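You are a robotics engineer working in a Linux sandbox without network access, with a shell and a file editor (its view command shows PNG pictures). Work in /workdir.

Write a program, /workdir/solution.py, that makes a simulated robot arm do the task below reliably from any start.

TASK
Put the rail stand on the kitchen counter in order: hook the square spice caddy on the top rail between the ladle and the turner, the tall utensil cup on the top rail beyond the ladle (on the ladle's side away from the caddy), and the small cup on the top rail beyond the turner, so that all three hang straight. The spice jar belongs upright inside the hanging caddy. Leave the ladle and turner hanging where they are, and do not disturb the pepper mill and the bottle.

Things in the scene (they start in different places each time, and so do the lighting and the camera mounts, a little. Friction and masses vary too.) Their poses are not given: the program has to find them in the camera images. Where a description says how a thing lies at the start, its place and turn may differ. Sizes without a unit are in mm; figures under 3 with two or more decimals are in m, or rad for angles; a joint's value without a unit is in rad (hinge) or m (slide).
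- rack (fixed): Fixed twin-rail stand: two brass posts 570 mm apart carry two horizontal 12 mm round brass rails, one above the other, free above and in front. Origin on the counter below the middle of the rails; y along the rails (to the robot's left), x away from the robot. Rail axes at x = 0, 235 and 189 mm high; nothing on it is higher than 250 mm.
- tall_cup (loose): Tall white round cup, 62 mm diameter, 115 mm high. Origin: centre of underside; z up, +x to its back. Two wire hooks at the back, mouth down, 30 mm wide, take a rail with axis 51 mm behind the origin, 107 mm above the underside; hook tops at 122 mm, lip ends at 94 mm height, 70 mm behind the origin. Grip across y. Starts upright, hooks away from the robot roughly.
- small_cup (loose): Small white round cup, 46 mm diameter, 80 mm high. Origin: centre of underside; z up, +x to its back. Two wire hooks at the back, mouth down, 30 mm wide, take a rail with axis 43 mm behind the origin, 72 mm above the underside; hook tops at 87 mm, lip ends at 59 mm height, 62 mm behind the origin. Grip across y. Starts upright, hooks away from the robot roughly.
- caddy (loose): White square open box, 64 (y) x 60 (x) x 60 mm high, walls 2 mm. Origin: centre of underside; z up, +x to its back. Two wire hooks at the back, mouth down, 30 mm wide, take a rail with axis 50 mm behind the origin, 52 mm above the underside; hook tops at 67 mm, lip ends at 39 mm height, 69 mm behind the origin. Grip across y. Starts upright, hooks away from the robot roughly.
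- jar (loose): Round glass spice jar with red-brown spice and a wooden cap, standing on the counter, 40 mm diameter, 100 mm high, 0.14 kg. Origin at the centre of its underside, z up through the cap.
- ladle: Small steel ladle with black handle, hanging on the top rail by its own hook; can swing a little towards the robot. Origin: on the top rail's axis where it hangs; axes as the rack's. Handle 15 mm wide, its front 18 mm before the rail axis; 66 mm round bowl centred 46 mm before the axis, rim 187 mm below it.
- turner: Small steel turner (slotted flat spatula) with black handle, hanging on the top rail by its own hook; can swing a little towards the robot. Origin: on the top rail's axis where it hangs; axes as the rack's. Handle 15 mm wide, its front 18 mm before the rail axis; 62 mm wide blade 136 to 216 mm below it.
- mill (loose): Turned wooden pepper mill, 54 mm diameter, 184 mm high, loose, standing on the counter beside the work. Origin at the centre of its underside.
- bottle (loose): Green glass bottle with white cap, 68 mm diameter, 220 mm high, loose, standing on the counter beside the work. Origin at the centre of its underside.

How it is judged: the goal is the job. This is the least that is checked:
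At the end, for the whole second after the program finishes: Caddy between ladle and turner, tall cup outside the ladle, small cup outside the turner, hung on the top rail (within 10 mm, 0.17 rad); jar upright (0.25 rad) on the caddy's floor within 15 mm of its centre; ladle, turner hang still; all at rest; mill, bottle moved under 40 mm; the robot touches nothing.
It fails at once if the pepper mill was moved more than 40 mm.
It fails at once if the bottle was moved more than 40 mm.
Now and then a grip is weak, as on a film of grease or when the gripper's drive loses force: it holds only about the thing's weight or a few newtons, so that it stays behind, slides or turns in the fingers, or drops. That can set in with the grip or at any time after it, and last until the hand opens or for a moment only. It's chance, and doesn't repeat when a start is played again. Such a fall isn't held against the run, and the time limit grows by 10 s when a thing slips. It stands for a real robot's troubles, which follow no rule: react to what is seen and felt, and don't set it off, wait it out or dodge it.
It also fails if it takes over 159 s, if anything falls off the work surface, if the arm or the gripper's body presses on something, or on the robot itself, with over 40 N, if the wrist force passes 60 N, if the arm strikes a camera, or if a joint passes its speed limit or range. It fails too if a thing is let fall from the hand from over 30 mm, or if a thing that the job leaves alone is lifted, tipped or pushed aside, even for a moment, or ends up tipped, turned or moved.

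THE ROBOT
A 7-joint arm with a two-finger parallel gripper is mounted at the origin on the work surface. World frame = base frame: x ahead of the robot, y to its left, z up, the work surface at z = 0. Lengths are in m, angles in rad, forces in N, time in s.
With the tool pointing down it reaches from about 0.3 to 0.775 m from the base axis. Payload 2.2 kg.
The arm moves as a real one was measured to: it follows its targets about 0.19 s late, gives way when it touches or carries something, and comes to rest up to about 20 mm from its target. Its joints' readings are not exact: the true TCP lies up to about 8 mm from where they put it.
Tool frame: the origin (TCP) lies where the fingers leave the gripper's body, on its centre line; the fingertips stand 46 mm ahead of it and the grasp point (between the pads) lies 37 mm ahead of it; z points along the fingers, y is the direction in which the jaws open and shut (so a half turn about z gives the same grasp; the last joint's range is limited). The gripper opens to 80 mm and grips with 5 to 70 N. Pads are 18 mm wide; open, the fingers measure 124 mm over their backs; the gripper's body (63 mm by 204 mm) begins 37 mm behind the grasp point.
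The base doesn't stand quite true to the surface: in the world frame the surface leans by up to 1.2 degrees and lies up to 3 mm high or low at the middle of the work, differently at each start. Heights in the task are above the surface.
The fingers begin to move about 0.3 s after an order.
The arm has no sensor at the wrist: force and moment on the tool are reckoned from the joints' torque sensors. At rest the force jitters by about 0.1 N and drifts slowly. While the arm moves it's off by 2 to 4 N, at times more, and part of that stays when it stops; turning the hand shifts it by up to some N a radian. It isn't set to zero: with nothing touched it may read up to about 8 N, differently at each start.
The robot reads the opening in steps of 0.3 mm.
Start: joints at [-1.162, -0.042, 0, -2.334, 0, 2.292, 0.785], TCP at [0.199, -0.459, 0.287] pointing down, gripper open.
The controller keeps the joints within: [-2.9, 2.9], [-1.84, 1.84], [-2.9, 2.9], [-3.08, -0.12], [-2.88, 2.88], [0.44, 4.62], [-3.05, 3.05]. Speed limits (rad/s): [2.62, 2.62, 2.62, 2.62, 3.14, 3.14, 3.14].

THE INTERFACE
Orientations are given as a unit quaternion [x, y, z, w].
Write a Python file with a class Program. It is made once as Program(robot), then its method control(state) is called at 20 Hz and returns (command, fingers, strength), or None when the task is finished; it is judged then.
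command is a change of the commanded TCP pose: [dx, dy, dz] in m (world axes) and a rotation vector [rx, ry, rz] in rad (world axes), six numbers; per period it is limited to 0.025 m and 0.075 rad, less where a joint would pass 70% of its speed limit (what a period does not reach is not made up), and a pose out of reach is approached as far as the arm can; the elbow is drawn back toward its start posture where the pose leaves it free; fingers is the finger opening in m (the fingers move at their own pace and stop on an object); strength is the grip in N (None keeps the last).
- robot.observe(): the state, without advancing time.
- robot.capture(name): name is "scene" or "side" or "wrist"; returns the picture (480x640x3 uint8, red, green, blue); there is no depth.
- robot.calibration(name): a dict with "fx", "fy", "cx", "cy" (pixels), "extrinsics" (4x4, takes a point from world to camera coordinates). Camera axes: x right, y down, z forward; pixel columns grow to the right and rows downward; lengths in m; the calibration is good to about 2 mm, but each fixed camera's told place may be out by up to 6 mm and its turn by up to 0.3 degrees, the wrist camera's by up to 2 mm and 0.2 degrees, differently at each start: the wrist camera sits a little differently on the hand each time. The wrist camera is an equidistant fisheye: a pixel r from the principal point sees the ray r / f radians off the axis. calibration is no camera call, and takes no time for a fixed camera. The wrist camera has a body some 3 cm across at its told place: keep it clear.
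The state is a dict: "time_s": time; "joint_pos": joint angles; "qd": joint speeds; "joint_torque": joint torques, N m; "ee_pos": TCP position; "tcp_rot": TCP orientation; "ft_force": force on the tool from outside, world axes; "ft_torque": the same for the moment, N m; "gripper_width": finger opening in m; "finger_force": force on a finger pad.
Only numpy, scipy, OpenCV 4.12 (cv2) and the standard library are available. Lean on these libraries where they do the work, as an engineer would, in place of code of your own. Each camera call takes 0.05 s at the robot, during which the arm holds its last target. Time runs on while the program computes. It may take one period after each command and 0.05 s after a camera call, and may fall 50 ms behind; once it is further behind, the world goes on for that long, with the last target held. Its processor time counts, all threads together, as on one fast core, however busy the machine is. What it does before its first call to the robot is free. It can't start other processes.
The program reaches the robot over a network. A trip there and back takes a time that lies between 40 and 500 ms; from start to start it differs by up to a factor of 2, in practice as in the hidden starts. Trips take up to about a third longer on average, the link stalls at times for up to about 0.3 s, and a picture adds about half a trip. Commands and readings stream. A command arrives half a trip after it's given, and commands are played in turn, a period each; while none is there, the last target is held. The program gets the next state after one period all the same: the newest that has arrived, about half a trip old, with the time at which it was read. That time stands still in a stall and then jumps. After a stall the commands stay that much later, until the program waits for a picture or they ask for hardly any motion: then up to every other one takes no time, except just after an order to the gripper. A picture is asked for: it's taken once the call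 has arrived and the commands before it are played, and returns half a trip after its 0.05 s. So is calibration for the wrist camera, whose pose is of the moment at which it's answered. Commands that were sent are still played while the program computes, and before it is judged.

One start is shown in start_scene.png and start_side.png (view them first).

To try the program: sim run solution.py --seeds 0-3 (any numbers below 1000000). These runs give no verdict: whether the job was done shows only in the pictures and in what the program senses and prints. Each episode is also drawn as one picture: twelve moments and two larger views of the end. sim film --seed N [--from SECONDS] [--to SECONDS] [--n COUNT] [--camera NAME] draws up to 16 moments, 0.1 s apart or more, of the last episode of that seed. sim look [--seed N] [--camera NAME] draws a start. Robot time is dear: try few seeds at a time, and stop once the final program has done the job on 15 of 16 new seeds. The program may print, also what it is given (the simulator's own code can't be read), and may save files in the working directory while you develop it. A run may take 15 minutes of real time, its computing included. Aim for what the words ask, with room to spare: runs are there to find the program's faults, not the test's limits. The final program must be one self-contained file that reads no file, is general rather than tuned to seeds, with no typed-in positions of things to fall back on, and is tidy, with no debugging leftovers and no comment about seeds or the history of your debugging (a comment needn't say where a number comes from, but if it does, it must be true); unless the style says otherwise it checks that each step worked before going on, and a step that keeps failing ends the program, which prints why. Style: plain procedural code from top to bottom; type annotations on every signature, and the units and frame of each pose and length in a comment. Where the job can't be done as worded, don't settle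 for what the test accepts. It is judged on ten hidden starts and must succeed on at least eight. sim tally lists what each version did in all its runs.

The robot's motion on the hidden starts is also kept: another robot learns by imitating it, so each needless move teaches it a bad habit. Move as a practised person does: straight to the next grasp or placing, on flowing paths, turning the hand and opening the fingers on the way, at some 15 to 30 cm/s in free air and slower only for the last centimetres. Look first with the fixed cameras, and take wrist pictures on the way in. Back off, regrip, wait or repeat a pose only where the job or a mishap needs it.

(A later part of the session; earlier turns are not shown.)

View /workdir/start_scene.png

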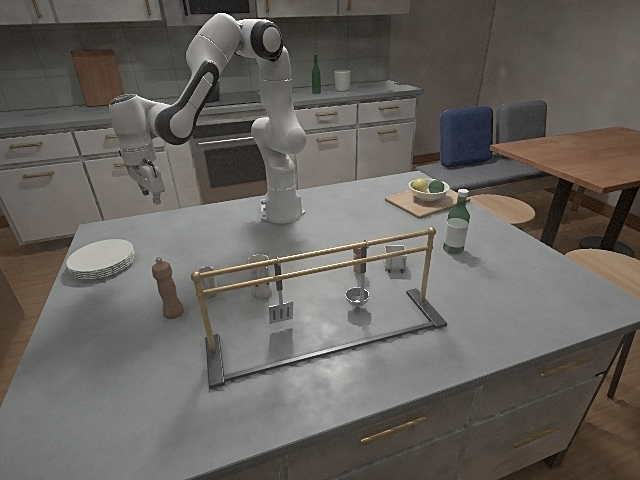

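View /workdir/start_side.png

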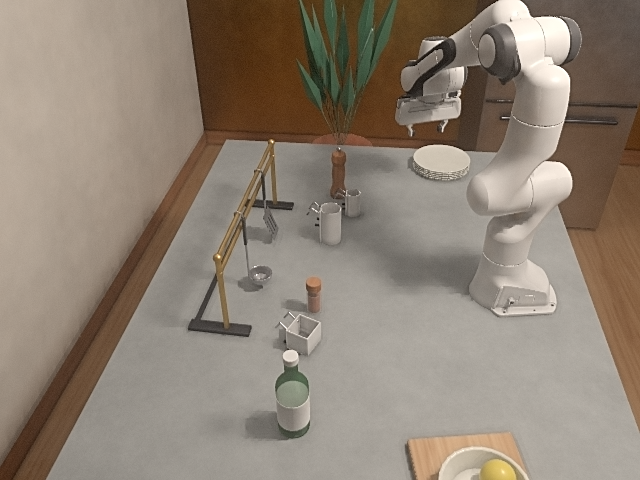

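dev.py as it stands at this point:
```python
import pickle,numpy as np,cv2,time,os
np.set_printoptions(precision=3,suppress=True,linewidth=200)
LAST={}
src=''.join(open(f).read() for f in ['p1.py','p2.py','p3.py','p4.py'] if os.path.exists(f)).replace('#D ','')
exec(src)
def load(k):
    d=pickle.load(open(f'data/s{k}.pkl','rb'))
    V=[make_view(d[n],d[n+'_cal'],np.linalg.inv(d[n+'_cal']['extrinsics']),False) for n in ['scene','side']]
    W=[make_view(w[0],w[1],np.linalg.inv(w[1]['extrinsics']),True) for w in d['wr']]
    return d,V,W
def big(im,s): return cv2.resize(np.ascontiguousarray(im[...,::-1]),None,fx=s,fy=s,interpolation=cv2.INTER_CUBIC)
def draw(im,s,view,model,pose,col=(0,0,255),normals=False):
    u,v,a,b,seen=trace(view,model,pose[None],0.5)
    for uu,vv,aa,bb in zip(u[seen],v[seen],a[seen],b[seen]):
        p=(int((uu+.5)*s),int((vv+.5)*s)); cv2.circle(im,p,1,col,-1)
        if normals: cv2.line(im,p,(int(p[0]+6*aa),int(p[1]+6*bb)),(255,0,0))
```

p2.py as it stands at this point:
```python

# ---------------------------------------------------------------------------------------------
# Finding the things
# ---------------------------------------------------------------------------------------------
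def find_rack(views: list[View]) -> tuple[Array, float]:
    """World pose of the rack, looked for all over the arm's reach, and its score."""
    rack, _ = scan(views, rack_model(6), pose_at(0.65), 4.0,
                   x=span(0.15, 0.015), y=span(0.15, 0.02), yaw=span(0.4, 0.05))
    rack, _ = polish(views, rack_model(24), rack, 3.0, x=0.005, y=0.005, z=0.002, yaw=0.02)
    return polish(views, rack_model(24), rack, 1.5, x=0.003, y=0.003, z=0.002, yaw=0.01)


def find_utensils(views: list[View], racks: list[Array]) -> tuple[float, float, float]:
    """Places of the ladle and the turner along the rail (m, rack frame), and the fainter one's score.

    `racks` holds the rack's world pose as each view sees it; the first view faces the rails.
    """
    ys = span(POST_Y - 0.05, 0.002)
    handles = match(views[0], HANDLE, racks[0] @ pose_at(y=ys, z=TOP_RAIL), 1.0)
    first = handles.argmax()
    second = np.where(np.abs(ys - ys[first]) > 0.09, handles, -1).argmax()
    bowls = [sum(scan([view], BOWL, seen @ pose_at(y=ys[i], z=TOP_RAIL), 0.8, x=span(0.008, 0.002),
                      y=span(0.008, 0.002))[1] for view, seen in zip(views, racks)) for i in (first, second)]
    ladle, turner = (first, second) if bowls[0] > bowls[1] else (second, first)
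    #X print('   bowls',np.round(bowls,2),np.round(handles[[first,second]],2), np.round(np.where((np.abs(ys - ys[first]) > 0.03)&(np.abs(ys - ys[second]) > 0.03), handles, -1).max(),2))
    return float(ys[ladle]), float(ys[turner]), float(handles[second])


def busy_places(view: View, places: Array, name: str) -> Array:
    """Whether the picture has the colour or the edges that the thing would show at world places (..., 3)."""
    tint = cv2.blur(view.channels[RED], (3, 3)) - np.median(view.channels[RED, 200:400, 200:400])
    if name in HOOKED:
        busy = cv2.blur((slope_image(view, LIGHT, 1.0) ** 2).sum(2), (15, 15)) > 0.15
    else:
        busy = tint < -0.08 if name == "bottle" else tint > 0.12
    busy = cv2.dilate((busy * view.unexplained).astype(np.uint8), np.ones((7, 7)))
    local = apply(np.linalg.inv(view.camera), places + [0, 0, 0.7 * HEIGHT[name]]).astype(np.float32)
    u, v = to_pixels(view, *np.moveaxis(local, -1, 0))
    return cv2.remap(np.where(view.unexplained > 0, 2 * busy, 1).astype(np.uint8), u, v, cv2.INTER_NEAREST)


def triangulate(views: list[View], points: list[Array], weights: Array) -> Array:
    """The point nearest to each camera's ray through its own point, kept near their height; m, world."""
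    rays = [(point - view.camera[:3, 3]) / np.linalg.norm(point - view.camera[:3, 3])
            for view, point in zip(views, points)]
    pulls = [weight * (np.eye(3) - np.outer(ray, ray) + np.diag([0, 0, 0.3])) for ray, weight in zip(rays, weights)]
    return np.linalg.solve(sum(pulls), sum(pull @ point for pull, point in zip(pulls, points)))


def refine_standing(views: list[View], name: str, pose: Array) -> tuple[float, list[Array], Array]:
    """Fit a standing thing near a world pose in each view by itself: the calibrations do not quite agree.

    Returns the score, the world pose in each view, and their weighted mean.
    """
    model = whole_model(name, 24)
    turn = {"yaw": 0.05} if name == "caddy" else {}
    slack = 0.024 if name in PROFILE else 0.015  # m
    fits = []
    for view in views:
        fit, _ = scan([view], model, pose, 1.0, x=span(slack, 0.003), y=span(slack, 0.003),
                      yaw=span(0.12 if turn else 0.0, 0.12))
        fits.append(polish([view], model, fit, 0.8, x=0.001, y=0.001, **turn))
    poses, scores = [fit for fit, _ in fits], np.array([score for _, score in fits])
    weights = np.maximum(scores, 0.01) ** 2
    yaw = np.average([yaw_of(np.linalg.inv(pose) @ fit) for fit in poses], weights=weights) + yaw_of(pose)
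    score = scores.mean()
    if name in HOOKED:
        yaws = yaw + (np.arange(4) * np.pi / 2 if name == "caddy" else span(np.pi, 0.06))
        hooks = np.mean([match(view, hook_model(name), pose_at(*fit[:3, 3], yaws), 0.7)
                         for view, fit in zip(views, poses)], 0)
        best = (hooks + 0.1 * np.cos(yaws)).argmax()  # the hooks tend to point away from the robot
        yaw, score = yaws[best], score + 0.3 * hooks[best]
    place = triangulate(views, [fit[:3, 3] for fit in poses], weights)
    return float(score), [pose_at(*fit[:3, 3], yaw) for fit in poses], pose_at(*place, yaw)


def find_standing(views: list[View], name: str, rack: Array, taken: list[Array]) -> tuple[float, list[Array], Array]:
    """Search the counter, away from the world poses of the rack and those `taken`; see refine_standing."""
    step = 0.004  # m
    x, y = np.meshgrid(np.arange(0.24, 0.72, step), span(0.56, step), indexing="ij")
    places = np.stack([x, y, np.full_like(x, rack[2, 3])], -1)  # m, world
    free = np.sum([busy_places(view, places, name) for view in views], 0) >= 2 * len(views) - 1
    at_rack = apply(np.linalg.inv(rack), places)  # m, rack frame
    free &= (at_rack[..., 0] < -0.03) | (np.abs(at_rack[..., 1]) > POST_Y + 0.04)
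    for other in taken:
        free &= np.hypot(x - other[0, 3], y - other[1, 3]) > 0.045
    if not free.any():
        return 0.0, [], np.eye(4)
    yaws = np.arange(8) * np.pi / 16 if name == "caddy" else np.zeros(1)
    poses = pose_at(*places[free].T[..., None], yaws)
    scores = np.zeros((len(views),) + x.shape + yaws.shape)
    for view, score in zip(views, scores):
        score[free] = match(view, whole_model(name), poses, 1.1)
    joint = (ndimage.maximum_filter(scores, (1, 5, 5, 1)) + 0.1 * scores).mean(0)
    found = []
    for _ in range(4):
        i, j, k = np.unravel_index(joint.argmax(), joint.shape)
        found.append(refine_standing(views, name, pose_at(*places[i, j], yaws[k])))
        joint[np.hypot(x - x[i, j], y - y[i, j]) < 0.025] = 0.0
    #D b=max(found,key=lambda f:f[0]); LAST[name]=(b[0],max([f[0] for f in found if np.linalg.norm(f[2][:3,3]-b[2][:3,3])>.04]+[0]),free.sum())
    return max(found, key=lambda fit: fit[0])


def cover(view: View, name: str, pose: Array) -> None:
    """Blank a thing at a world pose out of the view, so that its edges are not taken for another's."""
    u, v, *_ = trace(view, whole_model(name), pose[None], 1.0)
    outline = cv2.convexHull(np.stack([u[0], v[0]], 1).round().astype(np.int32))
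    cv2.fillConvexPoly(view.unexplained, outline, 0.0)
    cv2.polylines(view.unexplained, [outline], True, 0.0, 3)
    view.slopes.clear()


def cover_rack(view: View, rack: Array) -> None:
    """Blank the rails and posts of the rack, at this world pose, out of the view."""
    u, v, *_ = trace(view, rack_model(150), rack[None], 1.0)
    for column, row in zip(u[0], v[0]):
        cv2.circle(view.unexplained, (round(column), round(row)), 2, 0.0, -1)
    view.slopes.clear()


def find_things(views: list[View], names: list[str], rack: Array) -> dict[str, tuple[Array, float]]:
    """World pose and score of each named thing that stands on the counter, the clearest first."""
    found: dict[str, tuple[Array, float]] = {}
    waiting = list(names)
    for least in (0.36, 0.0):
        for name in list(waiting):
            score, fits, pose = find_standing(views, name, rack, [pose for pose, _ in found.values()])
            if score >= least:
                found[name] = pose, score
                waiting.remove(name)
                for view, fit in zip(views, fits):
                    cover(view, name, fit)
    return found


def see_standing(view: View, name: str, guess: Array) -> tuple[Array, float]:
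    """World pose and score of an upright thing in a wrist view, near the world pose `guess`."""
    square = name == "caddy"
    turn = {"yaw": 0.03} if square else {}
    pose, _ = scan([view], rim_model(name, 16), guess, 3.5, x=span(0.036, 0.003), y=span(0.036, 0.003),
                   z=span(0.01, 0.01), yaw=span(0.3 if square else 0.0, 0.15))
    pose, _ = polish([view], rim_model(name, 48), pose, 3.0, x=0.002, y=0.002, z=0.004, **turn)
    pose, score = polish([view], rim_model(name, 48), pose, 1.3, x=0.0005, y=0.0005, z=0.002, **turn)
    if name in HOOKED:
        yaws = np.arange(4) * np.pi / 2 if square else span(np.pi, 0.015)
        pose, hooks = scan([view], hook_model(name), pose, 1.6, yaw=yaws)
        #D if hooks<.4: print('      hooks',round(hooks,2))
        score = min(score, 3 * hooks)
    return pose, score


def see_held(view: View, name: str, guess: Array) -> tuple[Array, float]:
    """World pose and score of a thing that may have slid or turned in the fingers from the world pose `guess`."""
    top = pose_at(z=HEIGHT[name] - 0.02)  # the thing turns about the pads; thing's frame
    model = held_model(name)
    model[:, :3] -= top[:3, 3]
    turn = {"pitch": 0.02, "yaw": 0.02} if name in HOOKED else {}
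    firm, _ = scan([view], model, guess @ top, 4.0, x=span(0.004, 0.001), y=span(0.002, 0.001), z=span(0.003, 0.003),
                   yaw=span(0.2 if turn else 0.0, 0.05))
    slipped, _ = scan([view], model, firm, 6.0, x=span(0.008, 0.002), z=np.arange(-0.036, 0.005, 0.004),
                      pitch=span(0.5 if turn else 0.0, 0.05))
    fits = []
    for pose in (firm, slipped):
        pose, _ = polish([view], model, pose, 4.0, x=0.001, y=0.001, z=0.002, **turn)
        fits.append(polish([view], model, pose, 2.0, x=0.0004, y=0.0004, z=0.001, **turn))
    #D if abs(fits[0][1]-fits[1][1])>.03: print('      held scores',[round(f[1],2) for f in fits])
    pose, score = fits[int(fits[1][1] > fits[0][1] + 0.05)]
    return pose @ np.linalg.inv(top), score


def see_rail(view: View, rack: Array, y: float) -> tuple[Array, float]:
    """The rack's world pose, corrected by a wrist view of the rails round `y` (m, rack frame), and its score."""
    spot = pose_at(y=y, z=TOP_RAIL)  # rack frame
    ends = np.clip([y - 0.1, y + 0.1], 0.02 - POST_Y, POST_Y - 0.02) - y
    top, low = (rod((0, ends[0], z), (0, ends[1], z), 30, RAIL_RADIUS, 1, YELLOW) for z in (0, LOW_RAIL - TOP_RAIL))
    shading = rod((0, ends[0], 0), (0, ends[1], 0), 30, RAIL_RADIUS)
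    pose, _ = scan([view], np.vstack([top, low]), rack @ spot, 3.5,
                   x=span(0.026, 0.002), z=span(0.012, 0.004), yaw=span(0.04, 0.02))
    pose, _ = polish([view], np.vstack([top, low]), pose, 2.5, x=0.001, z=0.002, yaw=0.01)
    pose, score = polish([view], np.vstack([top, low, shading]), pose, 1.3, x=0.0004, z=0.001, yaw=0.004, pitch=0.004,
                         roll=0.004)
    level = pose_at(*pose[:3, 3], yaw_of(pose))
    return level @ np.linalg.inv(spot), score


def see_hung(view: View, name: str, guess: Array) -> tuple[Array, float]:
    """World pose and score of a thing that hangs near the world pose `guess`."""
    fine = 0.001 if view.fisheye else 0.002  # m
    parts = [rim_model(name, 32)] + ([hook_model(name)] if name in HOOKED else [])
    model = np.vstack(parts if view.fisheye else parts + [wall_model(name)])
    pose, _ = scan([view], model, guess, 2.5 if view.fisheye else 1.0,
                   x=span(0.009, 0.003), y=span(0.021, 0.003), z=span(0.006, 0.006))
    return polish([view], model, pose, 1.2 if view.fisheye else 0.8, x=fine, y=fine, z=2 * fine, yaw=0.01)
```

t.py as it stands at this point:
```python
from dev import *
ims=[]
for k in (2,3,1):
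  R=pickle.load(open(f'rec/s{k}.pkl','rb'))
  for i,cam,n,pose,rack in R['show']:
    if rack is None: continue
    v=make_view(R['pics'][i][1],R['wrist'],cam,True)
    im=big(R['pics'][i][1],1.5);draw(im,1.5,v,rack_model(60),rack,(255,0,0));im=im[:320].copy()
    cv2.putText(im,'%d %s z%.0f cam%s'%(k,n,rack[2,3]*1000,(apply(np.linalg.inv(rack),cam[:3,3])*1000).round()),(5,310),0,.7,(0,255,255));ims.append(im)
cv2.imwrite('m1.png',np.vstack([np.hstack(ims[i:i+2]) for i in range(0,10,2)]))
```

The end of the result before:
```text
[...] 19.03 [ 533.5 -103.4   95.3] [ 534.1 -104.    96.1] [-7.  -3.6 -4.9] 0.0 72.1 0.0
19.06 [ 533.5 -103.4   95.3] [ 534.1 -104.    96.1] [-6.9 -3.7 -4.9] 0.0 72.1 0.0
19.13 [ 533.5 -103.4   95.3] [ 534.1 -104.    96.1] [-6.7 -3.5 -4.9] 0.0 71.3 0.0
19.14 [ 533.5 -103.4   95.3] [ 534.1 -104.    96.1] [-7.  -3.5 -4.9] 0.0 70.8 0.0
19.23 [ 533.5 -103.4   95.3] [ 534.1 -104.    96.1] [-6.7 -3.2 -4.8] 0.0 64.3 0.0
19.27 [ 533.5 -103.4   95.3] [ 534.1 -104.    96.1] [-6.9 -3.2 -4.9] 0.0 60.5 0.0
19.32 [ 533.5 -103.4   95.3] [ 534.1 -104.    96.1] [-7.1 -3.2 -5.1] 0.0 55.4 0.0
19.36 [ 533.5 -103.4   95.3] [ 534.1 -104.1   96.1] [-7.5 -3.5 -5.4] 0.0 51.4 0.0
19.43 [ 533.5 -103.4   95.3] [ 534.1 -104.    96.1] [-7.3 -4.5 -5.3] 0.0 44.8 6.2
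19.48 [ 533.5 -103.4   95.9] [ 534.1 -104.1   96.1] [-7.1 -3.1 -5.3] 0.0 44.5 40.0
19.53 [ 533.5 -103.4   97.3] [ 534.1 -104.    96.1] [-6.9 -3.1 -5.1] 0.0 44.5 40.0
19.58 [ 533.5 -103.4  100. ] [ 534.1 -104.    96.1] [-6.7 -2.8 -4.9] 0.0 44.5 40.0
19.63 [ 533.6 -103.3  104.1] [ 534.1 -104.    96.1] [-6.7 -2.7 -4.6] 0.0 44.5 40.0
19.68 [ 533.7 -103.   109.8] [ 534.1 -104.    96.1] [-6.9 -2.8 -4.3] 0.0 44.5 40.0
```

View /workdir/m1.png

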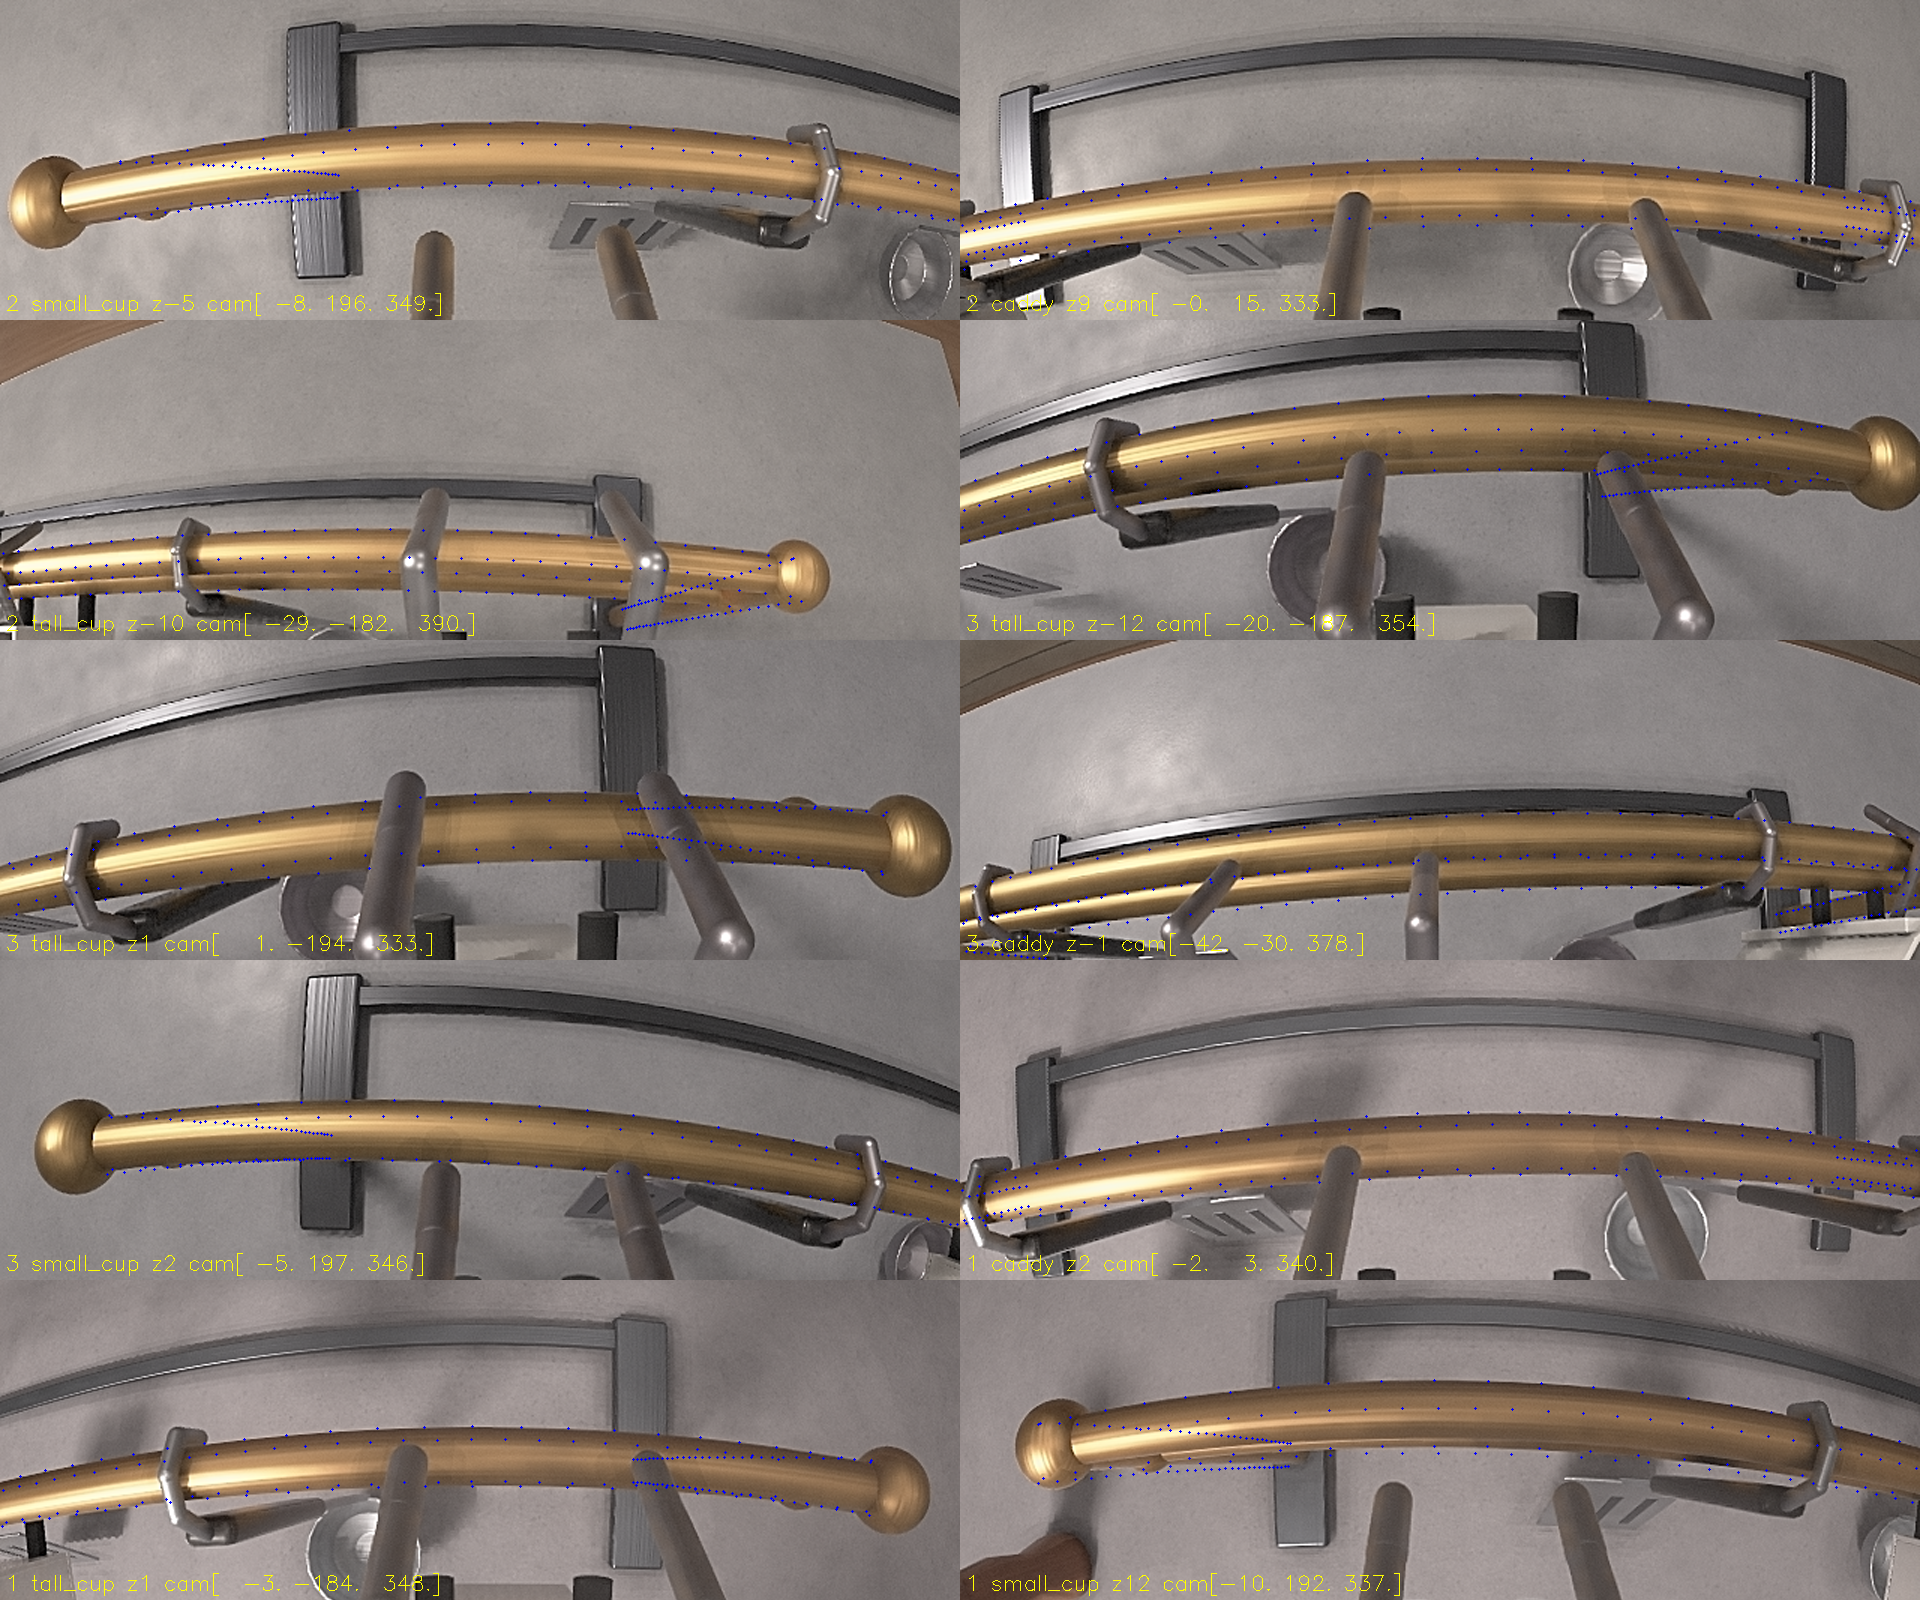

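```bash
cd /workdir; python3 - <<'E'
s=open('p2.py').read()
a=s.index('    top, low = (rod((0, ends[0]');b=s.index('def see_hung')
s=s[:a]+'''    heights = (0.0, LOW_RAIL - TOP_RAIL)  # m above the spot

    def outline(pose: Array) -> Array:
        """Seen from above the rails overlap: the model of just the outer two of their four edges."""
        x, _, z = apply(np.linalg.inv(pose), view.camera[:3, 3])  # m, the camera from the spot
        edges = []
        for side, (contrast, channel) in itertools.product((1, -1), ((1, YELLOW), (0, LIGHT))):
            height = max(heights, key=lambda h: (RAIL_RADIUS - side * x) / (z - h))
            both = rod((0, ends[0], height), (0, ends[1], height), 40, RAIL_RADIUS, contrast, channel)
            edges.append(both[side * both[:, 6] < 0])
        return np.vstack(edges)

    both = np.vstack([rod((0, ends[0], h), (0, ends[1], h), 20, RAIL_RADIUS, 1, YELLOW) for h in heights])
    pose, _ = scan([view], both, rack @ spot, 4.0, x=span(0.026, 0.001), yaw=span(0.04, 0.01))
    pose, _ = scan([view], outline(pose), pose, 2.0, x=span(0.003, 0.0005), z=span(0.012, 0.003), yaw=span(0.01, 0.005))
    pose, score = polish([view], outline(pose), pose, 1.2, x=0.0002, z=0.001, yaw=0.002, roll=0.003)
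    return pose_at(*pose[:3, 3], yaw_of(pose)) @ np.linalg.inv(spot), score


'''+s[b:]
s=s.replace('''    firm, _ = scan([view], model, guess @ top, 4.0, x=span(0.004, 0.001), y=span(0.002, 0.001), z=span(0.003, 0.003),
                   yaw=span(0.2 if turn else 0.0, 0.05))''','''    firm, _ = scan([view], model, guess @ top, 5.0, x=span(0.0045, 0.0015), y=span(0.0015, 0.0015),
                   z=span(0.003, 0.003), yaw=span(0.45 if turn else 0.0, 0.03))''')
open('p2.py','w').write(s)
E
cat > rail.py <<'E'
from dev import *
import sys
for k in sys.argv[1:]:
  R=pickle.load(open(f'rec/s{k}.pkl','rb'))
  for i,cam,n,pose,rack in R['show']:
    if rack is None: continue
    v=make_view(R['pics'][i][1],R['wrist'],cam,True); st=R['pics'][i][2]
    c=apply(np.linalg.inv(rack),cam[:3,3]); r0=rack.copy(); r0[2,3]=0.002; r0[0,3]+=.005
    r,s=see_rail(v,r0,c[1]-.008)
    inh=np.linalg.inv(hand_pose(st))@pose
    L=[l for l in R['log'] if st['time_s']<l[0]['time_s']<st['time_s']+3.5 and l[0]['finger_force']>20]
    low=min(L,key=lambda l:l[0]['ee_pos'][2]); seat=apply(hand_pose(low[0])@inh,SEAT[n]); j=L.index(low) if 0 else 0
    print(k,n,'old %.1f new %.1f s%.2f camx %.0f dx %.1f'%(rack[2,3]*1e3,r[2,3]*1e3,s,c[0]*1e3,(r-rack)[0,3]*1e3),'| lowest %.1f x %.1f'%((seat[2]-TOP_RAIL)*1e3,apply(np.linalg.inv(r),seat)[0]*1e3),'dF',(np.mean([l[0]['ft_force'] for l in L[-4:]],0)-st['ft_force']).round(0))
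E
python3 rail.py 0 1 2 3
```

```text
0 tall_cup old 5.2 new -1.2 s0.76 camx -3 dx 0.1 | lowest 4.5 x 0.1 dF [4. 2. 3.]
0 small_cup old 2.4 new -1.0 s0.80 camx -10 dx 0.5 | lowest 4.9 x -2.8 dF [-1.  1.  3.]
0 caddy old 10.0 new -0.8 s0.78 camx -2 dx 0.3 | lowest 8.8 x -1.6 dF [ 4. -0. -0.]
1 caddy old 2.1 new -7.6 s0.74 camx -2 dx 0.1 | lowest 1.4 x -0.2 dF [-1. -1.  4.]
1 tall_cup old 1.5 new -1.4 s0.74 camx -3 dx 0.1 | lowest 2.1 x -0.7 dF [1. 2. 1.]
1 small_cup old 12.0 new -1.4 s0.77 camx -10 dx 2.0 | lowest 8.4 x -5.1 dF [ 0. -0.  2.]
2 small_cup old -4.7 new -7.1 s0.83 camx -8 dx 0.6 | lowest 0.8 x -2.2 dF [-2.  1.  5.]
2 caddy old 9.3 new -5.0 s0.71 camx -0 dx 0.4 | lowest 4.9 x -3.4 dF [-1.  2. -0.]
2 tall_cup old -10.2 new -12.4 s0.71 camx -29 dx 0.4 | lowest -1.7 x -2.1 dF [-6.  3.  8.]
3 tall_cup old -12.3 new -4.0 s0.75 camx -20 dx -1.5 | lowest 1.9 x -1.0 dF [4. 0. 1.]
3 tall_cup old 1.1 new -0.0 s0.68 camx 1 dx -0.0 | lowest 4.7 x -0.0 dF [3. 1. 4.]
3 caddy old -1.4 new -10.2 s0.80 camx -42 dx 3.1 | lowest 3.8 x -4.7 dF [-4.  1.  2.]
3 small_cup old 2.1 new 2.6 s0.82 camx -5 dx -0.2 | lowest 3.4 x -1.0 dF [ 0.  0. -0.]
```

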